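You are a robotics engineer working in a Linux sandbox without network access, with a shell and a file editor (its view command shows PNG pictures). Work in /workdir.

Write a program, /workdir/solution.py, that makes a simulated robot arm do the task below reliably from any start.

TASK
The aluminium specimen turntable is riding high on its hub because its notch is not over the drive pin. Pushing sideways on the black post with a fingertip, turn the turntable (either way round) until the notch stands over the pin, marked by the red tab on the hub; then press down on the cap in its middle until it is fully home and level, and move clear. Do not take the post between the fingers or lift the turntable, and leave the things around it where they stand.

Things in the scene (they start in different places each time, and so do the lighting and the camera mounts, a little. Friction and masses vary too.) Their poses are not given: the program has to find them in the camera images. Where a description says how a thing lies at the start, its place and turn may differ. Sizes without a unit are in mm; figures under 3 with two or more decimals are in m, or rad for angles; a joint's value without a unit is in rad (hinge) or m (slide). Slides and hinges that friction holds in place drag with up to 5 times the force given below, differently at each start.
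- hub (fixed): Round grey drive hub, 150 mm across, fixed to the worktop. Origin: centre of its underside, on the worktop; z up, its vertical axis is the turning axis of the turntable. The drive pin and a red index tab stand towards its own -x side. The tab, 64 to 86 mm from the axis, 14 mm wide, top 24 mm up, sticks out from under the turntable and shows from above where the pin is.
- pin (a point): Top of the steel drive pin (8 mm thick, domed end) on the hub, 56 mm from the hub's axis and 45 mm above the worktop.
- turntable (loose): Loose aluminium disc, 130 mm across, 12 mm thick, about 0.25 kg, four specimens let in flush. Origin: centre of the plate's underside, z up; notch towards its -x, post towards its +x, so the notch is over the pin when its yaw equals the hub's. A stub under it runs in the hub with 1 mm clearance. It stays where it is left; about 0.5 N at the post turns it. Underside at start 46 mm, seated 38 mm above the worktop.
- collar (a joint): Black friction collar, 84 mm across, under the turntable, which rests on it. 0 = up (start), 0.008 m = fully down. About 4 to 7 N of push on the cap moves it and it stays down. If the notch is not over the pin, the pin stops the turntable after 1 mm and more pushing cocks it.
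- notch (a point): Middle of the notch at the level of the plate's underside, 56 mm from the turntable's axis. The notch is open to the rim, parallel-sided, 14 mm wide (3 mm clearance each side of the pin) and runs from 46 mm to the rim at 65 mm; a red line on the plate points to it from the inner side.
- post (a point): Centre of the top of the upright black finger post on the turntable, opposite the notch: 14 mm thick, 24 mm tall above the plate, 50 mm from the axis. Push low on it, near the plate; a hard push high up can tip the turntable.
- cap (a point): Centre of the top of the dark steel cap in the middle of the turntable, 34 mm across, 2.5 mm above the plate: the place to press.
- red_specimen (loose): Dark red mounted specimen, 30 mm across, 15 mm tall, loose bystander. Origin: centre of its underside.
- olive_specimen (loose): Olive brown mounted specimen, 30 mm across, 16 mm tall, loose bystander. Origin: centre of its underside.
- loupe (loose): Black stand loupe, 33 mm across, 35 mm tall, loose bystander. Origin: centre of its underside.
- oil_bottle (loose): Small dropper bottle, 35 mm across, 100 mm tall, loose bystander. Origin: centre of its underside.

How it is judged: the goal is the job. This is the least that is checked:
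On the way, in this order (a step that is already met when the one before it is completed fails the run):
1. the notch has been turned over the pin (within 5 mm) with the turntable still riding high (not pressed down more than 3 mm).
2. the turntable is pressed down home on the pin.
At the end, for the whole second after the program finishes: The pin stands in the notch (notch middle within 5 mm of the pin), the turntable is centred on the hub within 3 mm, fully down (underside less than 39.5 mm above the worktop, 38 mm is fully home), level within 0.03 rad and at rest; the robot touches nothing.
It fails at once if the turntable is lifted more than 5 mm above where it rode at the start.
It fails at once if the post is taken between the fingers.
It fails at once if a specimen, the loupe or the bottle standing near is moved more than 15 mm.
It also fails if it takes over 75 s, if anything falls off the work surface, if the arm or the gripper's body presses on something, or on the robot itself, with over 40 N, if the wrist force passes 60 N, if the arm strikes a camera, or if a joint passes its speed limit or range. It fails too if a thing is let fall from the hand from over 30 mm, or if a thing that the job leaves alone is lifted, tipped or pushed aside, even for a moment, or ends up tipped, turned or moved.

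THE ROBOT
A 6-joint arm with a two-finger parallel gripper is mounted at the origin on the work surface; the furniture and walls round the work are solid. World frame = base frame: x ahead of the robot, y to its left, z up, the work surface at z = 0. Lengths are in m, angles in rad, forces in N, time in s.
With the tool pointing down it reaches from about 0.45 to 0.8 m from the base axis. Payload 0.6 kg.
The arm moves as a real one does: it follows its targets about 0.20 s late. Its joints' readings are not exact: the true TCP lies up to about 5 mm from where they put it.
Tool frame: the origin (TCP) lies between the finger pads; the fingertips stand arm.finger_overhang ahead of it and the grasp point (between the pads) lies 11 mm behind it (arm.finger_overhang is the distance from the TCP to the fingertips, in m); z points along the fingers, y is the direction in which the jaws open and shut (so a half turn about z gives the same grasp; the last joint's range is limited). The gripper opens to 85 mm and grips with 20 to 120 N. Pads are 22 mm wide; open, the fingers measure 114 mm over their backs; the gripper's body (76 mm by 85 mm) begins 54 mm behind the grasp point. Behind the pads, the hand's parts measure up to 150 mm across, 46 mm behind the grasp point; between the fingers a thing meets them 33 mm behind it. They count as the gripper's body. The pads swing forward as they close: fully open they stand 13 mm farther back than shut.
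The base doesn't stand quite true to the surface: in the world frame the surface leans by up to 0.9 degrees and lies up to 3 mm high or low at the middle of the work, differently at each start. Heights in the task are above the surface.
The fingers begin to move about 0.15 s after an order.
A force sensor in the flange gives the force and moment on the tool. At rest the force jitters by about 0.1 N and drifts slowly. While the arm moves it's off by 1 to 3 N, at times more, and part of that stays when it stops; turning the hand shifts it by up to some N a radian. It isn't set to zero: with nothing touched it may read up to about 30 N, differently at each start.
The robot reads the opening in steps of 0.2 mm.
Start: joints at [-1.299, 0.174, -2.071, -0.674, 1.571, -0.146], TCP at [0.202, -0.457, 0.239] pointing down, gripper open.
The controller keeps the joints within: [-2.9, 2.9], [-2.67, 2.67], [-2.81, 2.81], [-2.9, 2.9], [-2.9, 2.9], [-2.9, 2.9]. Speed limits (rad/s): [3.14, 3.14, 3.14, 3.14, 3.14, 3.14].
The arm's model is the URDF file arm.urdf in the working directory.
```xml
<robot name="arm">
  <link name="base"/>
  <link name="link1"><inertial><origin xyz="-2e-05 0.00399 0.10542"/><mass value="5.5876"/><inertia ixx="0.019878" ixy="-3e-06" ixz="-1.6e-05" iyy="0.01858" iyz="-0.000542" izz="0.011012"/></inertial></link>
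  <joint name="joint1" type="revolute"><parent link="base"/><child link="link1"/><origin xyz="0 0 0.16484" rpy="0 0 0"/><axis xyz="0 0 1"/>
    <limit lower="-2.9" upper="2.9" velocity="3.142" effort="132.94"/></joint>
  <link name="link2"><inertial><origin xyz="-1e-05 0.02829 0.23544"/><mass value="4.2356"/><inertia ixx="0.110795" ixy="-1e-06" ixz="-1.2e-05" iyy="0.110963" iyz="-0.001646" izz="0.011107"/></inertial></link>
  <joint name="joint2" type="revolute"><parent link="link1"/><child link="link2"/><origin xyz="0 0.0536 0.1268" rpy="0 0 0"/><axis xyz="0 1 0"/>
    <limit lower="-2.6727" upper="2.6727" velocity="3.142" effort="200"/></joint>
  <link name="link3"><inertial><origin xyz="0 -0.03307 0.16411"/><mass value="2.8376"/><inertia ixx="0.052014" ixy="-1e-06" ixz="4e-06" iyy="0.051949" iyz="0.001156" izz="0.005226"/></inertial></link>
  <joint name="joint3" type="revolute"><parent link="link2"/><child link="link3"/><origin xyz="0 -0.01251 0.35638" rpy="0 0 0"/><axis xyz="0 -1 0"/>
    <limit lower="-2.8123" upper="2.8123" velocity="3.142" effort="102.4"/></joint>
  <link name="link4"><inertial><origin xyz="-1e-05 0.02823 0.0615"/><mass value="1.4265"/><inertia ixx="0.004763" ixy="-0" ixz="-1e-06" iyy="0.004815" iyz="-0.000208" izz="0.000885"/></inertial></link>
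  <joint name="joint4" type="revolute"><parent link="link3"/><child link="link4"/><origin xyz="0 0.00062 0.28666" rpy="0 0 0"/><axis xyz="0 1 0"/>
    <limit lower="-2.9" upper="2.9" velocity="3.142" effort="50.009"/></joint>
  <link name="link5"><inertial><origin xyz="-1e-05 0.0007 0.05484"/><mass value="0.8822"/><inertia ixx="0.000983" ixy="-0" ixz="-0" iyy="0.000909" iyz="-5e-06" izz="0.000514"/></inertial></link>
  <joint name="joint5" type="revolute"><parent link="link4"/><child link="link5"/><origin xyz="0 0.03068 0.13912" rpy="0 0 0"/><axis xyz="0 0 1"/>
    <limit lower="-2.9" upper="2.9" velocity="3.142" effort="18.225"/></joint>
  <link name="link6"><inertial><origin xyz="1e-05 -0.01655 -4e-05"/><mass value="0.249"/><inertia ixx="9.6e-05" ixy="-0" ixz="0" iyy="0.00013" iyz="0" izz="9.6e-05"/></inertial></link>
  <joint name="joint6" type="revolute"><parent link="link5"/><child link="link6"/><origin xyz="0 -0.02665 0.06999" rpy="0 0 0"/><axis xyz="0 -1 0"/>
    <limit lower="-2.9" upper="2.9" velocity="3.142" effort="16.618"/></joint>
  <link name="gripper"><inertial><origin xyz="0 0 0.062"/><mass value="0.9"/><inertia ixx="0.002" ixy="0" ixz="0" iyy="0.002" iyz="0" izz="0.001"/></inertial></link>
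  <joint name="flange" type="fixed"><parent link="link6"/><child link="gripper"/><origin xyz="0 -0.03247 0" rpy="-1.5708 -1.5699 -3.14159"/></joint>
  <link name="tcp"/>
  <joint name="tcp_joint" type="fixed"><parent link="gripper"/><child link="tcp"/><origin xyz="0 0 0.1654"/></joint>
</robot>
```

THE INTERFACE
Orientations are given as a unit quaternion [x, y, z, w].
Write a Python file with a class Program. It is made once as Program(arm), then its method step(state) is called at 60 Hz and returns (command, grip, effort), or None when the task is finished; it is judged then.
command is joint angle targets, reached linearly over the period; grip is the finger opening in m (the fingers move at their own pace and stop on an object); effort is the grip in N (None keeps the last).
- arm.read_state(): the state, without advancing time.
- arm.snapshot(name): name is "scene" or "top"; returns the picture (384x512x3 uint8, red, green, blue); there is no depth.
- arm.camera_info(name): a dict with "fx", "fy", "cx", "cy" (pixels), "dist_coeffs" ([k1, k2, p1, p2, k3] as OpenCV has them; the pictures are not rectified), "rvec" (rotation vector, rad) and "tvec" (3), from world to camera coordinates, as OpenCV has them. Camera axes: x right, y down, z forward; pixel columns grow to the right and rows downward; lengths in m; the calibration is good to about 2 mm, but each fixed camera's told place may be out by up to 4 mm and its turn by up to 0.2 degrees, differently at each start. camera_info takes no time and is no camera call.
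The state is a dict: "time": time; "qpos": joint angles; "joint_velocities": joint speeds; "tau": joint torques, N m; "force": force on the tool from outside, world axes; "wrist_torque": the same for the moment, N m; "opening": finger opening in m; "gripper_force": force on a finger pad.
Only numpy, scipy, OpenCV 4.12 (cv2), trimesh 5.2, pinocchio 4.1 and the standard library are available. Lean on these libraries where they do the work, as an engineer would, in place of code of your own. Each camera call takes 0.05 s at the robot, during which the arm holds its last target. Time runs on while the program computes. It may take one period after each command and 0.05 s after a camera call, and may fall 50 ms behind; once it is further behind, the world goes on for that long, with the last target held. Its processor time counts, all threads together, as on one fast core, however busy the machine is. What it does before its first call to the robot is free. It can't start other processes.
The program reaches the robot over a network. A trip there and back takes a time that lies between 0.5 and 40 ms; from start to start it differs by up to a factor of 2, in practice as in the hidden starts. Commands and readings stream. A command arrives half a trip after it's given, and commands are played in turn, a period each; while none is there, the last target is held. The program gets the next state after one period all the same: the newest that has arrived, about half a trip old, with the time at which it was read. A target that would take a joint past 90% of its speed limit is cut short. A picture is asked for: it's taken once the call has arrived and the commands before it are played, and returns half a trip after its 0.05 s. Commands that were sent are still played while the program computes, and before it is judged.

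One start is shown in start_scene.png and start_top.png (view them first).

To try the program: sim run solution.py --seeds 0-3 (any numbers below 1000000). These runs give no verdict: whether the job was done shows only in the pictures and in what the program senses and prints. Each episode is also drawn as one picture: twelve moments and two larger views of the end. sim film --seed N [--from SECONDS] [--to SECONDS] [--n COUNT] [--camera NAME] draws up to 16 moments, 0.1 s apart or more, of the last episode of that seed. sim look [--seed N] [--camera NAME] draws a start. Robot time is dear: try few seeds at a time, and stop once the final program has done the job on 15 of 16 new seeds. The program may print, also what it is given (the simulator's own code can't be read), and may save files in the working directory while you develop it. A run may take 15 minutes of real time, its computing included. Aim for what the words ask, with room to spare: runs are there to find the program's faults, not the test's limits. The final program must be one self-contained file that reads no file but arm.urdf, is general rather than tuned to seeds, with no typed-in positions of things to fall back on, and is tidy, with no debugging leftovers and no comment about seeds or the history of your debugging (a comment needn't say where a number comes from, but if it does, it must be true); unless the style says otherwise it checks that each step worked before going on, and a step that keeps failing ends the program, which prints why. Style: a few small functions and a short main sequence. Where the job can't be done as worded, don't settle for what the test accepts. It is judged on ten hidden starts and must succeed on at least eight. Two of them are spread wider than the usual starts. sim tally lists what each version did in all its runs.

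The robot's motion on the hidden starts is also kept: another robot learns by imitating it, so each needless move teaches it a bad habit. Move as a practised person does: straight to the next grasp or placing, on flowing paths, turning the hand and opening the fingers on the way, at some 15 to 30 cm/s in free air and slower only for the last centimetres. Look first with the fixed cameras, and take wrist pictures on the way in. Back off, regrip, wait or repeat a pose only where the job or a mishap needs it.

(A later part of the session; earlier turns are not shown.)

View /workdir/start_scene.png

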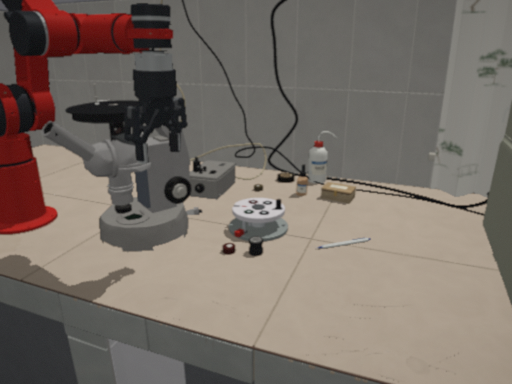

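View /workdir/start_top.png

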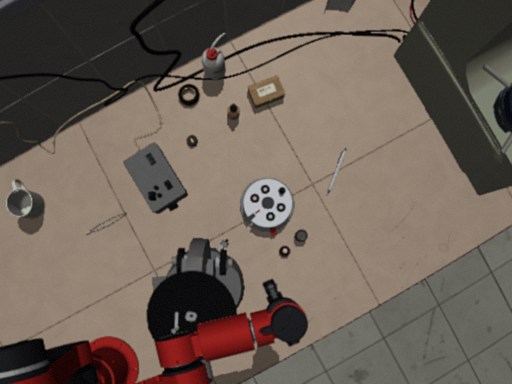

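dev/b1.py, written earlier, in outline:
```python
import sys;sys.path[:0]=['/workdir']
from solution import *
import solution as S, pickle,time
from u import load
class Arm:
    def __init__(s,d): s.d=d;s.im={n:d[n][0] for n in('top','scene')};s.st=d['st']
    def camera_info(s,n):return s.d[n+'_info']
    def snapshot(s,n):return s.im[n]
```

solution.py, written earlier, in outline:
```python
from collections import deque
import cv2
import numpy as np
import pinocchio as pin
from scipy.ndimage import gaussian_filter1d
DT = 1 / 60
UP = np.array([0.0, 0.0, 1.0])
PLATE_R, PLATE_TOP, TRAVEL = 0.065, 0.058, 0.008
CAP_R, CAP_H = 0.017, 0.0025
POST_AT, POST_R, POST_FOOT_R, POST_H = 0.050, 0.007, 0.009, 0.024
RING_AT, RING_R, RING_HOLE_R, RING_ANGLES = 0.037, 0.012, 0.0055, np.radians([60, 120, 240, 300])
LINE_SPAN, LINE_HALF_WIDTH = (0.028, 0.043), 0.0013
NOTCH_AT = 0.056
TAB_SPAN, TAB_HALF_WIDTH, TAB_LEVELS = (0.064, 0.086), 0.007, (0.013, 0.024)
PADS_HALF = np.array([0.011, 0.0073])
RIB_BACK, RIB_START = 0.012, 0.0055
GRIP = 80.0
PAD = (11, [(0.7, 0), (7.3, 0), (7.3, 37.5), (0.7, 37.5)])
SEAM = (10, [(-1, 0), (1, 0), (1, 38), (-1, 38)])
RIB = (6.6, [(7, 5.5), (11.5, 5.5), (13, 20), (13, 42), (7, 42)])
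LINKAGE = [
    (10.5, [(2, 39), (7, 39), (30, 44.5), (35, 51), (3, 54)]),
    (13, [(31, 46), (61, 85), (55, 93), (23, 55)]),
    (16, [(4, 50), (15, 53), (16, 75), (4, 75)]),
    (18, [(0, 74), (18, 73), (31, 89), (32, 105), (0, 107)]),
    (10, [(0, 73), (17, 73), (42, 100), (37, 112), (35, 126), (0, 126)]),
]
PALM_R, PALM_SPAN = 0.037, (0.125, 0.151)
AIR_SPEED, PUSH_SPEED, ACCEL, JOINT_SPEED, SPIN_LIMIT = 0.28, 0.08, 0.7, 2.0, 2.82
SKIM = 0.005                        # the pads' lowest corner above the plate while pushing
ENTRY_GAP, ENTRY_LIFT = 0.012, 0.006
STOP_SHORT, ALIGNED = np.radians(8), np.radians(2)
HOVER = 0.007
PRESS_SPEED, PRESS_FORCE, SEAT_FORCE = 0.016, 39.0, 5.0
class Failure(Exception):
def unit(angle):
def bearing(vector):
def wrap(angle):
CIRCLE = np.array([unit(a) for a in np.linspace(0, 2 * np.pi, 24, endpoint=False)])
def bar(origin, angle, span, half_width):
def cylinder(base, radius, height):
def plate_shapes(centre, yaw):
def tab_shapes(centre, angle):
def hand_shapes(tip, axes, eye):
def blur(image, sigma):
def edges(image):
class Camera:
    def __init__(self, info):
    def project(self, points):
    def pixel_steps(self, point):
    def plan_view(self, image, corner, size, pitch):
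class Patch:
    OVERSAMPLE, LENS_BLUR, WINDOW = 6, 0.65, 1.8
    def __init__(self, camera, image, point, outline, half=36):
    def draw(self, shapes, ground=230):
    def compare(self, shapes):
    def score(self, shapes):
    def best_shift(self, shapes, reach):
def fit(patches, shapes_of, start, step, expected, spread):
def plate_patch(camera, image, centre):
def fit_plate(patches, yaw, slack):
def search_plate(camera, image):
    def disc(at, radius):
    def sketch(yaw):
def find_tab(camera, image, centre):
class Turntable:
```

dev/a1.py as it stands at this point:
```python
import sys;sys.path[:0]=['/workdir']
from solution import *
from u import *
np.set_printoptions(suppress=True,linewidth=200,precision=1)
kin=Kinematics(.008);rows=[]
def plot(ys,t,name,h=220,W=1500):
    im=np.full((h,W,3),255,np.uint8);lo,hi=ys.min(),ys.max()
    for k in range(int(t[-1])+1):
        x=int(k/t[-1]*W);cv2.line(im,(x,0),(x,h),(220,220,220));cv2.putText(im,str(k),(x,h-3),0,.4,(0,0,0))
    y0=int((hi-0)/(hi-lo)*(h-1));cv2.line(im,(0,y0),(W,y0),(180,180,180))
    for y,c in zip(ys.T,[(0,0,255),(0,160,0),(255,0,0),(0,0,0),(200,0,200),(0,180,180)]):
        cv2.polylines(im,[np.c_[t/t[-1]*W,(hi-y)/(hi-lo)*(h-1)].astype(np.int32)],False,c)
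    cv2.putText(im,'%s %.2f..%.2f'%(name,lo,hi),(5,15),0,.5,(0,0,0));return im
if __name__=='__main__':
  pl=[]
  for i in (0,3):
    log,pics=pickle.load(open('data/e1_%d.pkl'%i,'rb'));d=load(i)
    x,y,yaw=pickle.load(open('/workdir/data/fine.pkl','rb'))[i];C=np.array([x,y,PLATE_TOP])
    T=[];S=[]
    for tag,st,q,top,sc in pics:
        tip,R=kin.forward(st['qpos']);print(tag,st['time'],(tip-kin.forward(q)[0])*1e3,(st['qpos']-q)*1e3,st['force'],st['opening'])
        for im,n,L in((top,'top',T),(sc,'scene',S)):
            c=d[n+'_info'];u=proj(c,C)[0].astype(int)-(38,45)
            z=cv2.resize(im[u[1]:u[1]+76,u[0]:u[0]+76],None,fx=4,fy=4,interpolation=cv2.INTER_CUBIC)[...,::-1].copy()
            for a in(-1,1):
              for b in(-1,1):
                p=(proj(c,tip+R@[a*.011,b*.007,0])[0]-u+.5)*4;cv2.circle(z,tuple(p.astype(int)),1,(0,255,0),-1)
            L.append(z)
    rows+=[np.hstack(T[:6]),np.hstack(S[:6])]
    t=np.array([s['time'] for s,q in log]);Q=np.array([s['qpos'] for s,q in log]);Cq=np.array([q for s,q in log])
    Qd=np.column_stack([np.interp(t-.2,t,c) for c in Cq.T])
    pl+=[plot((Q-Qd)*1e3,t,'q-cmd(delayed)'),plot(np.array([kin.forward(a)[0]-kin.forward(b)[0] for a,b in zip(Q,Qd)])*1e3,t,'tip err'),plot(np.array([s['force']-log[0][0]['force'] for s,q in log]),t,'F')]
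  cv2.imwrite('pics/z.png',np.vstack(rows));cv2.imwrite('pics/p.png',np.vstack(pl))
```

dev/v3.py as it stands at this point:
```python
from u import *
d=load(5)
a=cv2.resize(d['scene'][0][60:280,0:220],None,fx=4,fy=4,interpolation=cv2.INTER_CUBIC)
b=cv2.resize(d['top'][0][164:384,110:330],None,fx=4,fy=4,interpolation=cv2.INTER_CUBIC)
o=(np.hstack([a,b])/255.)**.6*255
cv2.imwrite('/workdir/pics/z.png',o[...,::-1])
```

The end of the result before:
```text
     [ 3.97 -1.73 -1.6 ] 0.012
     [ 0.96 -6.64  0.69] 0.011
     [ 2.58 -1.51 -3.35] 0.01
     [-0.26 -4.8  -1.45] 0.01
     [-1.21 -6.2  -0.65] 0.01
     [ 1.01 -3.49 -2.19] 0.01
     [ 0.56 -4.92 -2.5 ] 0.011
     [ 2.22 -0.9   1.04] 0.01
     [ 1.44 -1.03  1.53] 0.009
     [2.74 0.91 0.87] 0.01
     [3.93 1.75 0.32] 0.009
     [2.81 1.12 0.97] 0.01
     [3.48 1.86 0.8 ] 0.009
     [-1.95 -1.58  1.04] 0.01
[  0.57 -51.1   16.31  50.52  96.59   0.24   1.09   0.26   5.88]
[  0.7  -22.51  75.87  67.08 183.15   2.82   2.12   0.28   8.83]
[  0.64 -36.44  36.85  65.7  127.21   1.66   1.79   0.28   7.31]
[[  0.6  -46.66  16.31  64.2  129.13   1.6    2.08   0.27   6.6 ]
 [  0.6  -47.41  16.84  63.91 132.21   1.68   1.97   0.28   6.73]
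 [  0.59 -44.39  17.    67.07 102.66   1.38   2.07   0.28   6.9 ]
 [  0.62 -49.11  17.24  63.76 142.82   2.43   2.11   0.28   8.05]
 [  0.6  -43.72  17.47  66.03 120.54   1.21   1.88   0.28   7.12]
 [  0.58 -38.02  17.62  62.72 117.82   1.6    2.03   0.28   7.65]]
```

```bash
cd /workdir; cat > dev/logged.py <<'E'
import sys,pickle;sys.path[:0]=['/workdir']
import solution as S, numpy as np
class Spy:
    def __init__(s,a): s.a=a;s.finger_overhang=a.finger_overhang;s.pics=[];s.camera_info=a.camera_info;s.read_state=a.read_state
    def snapshot(s,n):
        b=s.a.read_state();im=s.a.snapshot(n);s.pics.append((n,im,b,s.a.read_state()));return im
class Program(S.Program):
    def __init__(s,arm):
        s.spy=Spy(arm);s.log=[];s.ev=ev=[];super().__init__(s.spy)
        T=S.Turntable
        if not hasattr(T,'_l'): T._l,T._s=T.look,T.sight_hand
        def look(p,y,sunk=0.):
            o=T._l(p,y,sunk);ev.append(('look',y,p.yaw,p.to_turn,o));print('  look t=%.2f yaw-exp %.1f to_turn %.1f sunk %.1f'%(arm.read_state()['time'],np.degrees(p.yaw-y),np.degrees(p.to_turn),o*1e3));return o
        def sh(p,r):
            T._s(p,r);ev.append(('hand',p.centre));print('  hand t=%.2f'%arm.read_state()['time'],p.centre.round(3),'err',((p.seen_at['top']-p.centre)*1e3).round(1),'turn %.0f'%np.degrees(p.to_turn),'post rel %.0f'%np.degrees(S.wrap(p.yaw-S.bearing(p.centre))))
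        T.look,T.sight_hand=look,sh
    def step(s,st):
        o=super().step(st)
        if o is None:
            i=int(abs(s.spy.camera_info('top')['tvec'][0])*1e7);print('  id',i)
            pickle.dump(dict(log=s.log,pics=s.spy.pics,ev=s.ev,top_info=s.spy.camera_info('top'),scene_info=s.spy.camera_info('scene')),open('/workdir/data/run_%d.pkl'%i,'wb'))
        else: s.log.append((st,o[0]))
        return o
E
sim run dev/logged.py --seeds 0-3
```

```text
seed 0: ran (9.14 s, 0.07 s of it while the program computed)
  peaks (forces smoothed over 0.04 s; joint_speed as a share of its limit): {'wrist_N': 23.7, 'joint_speed': 0.52}
  printed:
      hand t=2.47 [ 0.482 -0.358  0.059] err [ 5.6 -0.6 -1.2] turn 45 post rel 169
      look t=4.05 yaw-exp 2.7 to_turn 5.5 sunk 0.4
      look t=5.39 yaw-exp -0.1 to_turn 0.5 sunk 0.1
    the notch is +0.5 mm from the pin
    pressed the cap 8.7 mm down with 14 N
      look t=7.84 yaw-exp -0.2 to_turn 0.5 sunk 8.1
    the turntable is 8.1 mm down, the notch +0.5 mm from the pin
      id 3588558
seed 1: ran (10.67 s, 0.09 s of it while the program computed)
  peaks (forces smoothed over 0.04 s; joint_speed as a share of its limit): {'wrist_N': 27.26, 'joint_speed': 0.64}
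  printed:
      hand t=2.71 [ 0.515 -0.407  0.059] err [-2.9  5.  -1.3] turn 138 post rel 61
      look t=5.35 yaw-exp 2.6 to_turn 5.4 sunk 0.0
      look t=6.68 yaw-exp 0.7 to_turn -0.5 sunk -0.3
    the notch is -0.5 mm from the pin
    pressed the cap 8.6 mm down with 17 N
      look t=9.37 yaw-exp -0.7 to_turn 0.7 sunk 7.8
    the turntable is 7.8 mm down, the notch +0.6 mm from the pin
      id 3679637
seed 2: ran (10.47 s, 0.08 s of it while the program computed)
  peaks (forces smoothed over 0.04 s; joint_speed as a share of its limit): {'wrist_N': 20.37, 'joint_speed': 0.46}
  printed:
      hand t=2.71 [ 0.501 -0.35   0.058] err [ 2.5 -0.1  0. ] turn -119 post rel 26
      look t=5.14 yaw-exp 0.6 to_turn -9.3 sunk -0.1
      look t=6.73 yaw-exp -1.1 to_turn 1.0 sunk -0.1
    the notch is +0.9 mm from the pin
    pressed the cap 8.4 mm down with 12 N
      look t=9.17 yaw-exp 0.6 to_turn 0.3 sunk 8.0
    the turntable is 8.0 mm down, the notch +0.2 mm from the pin
      id 3551765
seed 3: ran (10.49 s, 0.08 s of it while the program computed)
  peaks (forces smoothed over 0.04 s; joint_speed as a share of its limit): {'wrist_N': 28.06, 'joint_speed': 0.56}
  printed:
      hand t=2.16 [ 0.451 -0.481  0.058] err [3.1 0.4 0.1] turn -150 post rel -135
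      look t=4.96 yaw-exp -0.1 to_turn -8.7 sunk -0.1
      look t=6.50 yaw-exp -0.3 to_turn 0.6 sunk 0.0
    the notch is +0.6 mm from the pin
    pressed the cap 8.6 mm down with 17 N
      look t=9.19 yaw-exp -0.2 to_turn 1.3 sunk 7.7
    the turntable is 7.7 mm down, the notch +1.3 mm from the pin
      id 3619451
seed 0 drawn, picture: /workdir/pics/film_15_0.png
seed 1 drawn, picture: /workdir/pics/film_15_1.png
seed 2 drawn, picture: /workdir/pics/film_15_2.png
seed 3 drawn, picture: /workdir/pics/film_15_3.png
4 run
```

```bash
cd /workdir; cat > dev/c1.py <<'E'
from b1 import *
def plot(ys,t,name,h=170,W=900):
    im=np.full((h,W,3),255,np.uint8);lo,hi=min(ys.min(),0),ys.max()
    for k in range(int(t[-1])+1):
        x=int(k/t[-1]*W);cv2.line(im,(x,0),(x,h),(220,220,220));cv2.putText(im,str(k),(x,h-3),0,.4,(0,0,0))
    y0=int((hi-0)/(hi-lo)*(h-1));cv2.line(im,(0,y0),(W,y0),(180,180,180))
    for y,c in zip(ys.T,[(0,0,255),(0,160,0),(255,0,0),(0,0,0)]):
        cv2.polylines(im,[np.c_[t/t[-1]*W,(hi-y)/(hi-lo)*(h-1)].astype(np.int32)],False,c)
    cv2.putText(im,'%s %.2f..%.2f'%(name,lo,hi),(5,15),0,.5,(0,0,0));return im
r=Robot(Arm(load(0)));pl=[]
for i in sys.argv[1:]:
    d=pickle.load(open('data/run_%s.pkl'%i,'rb'));log=d['log'];t=np.array([s['time'] for s,q in log]);F=np.array([s['force']-log[0][0]['force'] for s,q in log])
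    T=[r.forward(s['qpos']) for s,q in log];tip=np.array([a for a,b in T]);low=np.array([a[2]-PADS_HALF@np.abs(b[2,:2]) for a,b in T]);C=[e for e in d['ev'] if e[0]=='hand'][-1][1]
    v=np.linalg.norm(np.gradient(gaussian_filter1d(tip,1,axis=0),t,axis=0),axis=1)
    k=F[:,2].argmax();j=k
    while F[j,2]-F[k-100:k-85,2].mean()>2.5 and j>0:j-=1
    print(i,'cap felt at (mm above where expected)',round((low[j]-C[2]-CAP_H)*1e3,1),' uncorrected',round((low[j]-PLATE_TOP-CAP_H)*1e3,1))
    pl.append(np.hstack([plot(F,t,i+' F'),plot(np.c_[v*100,np.minimum((low-C[2])*1e3,28)],t,'speed cm/s, low mm')]))
cv2.imwrite('pics/p.png',np.vstack(pl))
E
python3 dev/c1.py 3588558 3679637 3551765 3619451; sim film --seed 0 --from 2.4 --to 4.2 --n 6 --camera scene
```

View /workdir/pics/p.png

View /workdir/pics/film_15_1.png

```text
3588558 cap felt at (mm above where expected) 2.2  uncorrected 3.3
3679637 cap felt at (mm above where expected) -0.6  uncorrected 0.7
3551765 cap felt at (mm above where expected) 1.7  uncorrected 1.7
3619451 cap felt at (mm above where expected) -1.2  uncorrected -1.4
picture: /workdir/pics/part_1_0.png
```

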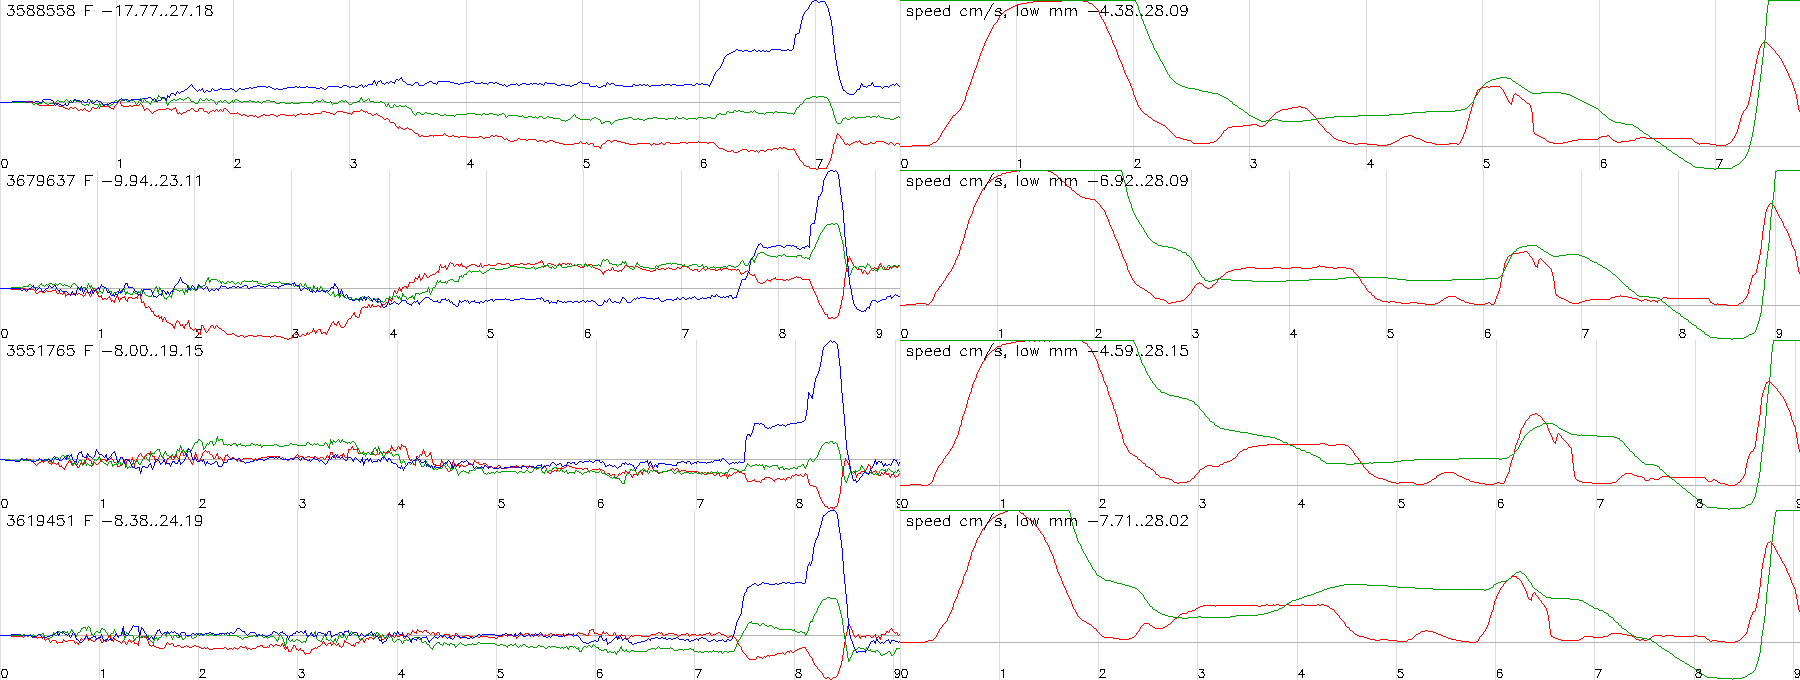

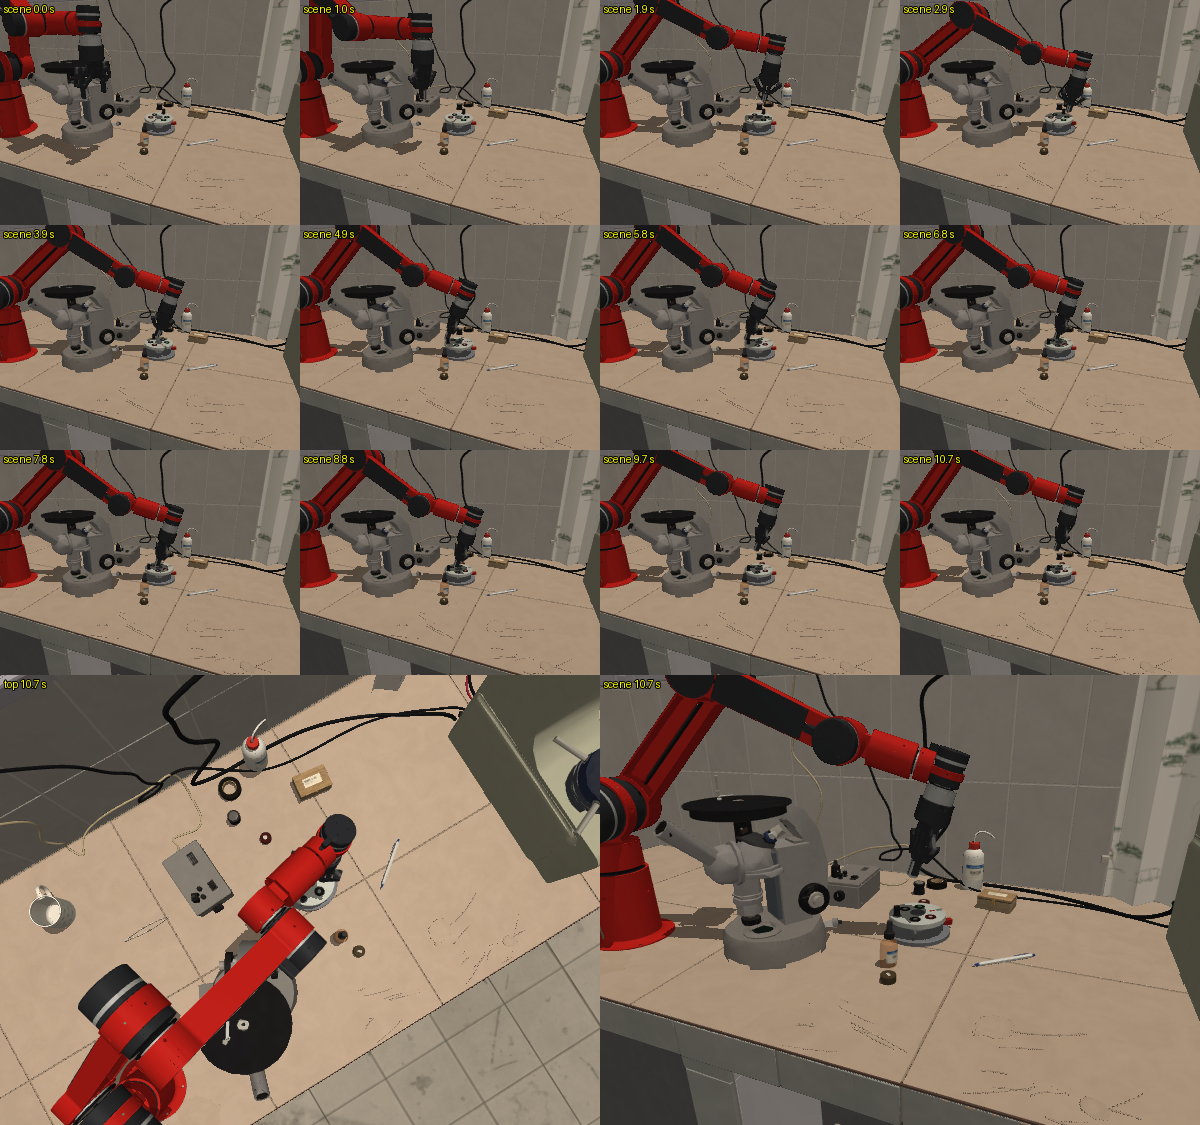

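```bash
cd /workdir; cat > dev/c2.py <<'E'
from b1 import *
def replay(i):
    d=pickle.load(open('data/run_%s.pkl'%i,'rb'));P=d['pics'];d['top']=[P[0][1]];d['scene']=[P[1][1]];d['st']=P[0][2]
    a=Arm(d);return d,a,Turntable(a),Robot(a)
if __name__=='__main__':
  rows=[]
  for i in sys.argv[1:]:
    d,a,p,r=replay(i);row=[];sc=p.cameras['scene']
    for n,im,b,af in d['pics'][2:]:
        if n!='scene':continue
        a.im['scene']=im;a.st={'qpos':(b['qpos']+af['qpos'])/2};p.sight_hand(r);e=p.seen_at['top']-p.centre
        print(i,e*1e3,sc.R[:2]@e*1e3,(r.forward(af['qpos'])[0]-r.forward(b['qpos'])[0])*1e3)
        tip,R=r.forward(a.st['qpos']);tip=tip+p.seen_at['scene']-p.centre
        P=Patch(sc,im,tip-.075*R[:,2],tip+CIRCLE,half=42);dd=P.draw(hand_shapes(tip,R,sc.eye));g=(P.rgb[...,1]/190)**.7
        row.append(cv2.resize(np.dstack([g,g,dd]),None,fx=5,fy=5,interpolation=cv2.INTER_CUBIC))
    rows.append(np.hstack(row[:4]))
  cv2.imwrite('pics/z.png',(np.vstack(rows).clip(0,1)*255).astype(np.uint8))
E
python3 dev/c2.py 3588558 3679637 3551765 3619451
```

View /workdir/pics/z.png

```text
3588558 [ 5.56 -0.61 -1.16] [ 4.76 -0.12] [ 0.18 -0.01 -0.46]
3588558 [ 2.62 -4.53 -0.19] [4.88 0.69] [-0.07 -0.03  0.02]
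3588558 [ 2.93 -0.24 -3.01] [2.54 2.16] [ 1.39 -0.76 -0.92]
3588558 [ 3.02 -2.82 -2.99] [4.22 2.77] [-0.18  0.18  2.08]
3679637 [-2.94  5.02 -1.29] [-5.42  0.5 ] [ 0.29 -0.17 -0.23]
3679637 [-1.36  5.27  1.22] [-4.38 -2.28] [-0.09 -0.06 -0.01]
3679637 [-3.34  3.35  3.13] [-4.74 -3.05] [ 0.88 -1.21 -0.6 ]
3679637 [-1.76  5.57 -2.22] [-4.83  0.93] [-0.19  0.15  2.04]
3551765 [ 2.55 -0.08  0.01] [ 2.04 -0.56] [ 0.12  0.04 -0.44]
3551765 [ 3.37  0.93 -0.76] [ 2.06 -0.29] [-0.07  0.05  0.06]
3551765 [ 1.42 -2.23  0.52] [ 2.5  -0.18] [ 0.02  1.59 -0.54]
3551765 [ 2.52 -0.66 -1.55] [2.38 1.07] [-0.16  0.23  2.03]
3619451 [3.09 0.41 0.12] [ 2.23 -0.8 ] [ 0.11 -0.09 -0.29]
3619451 [2.74 0.38 0.7 ] [ 1.99 -1.27] [ 0.07 -0.07 -0.05]
3619451 [2.94 0.78 0.51] [ 1.89 -1.24] [-0.81 -0.94 -0.54]
3619451 [ 4.66  2.82 -2.5 ] [1.94 0.66] [-0.26  0.25  2.18]
/workdir/solution.py:159: RuntimeWarning: invalid value encountered in cast
  pixels = (16 * ((pixels - self.corner + 0.5) * self.OVERSAMPLE - 0.5)).round().astype(np.int32)
```

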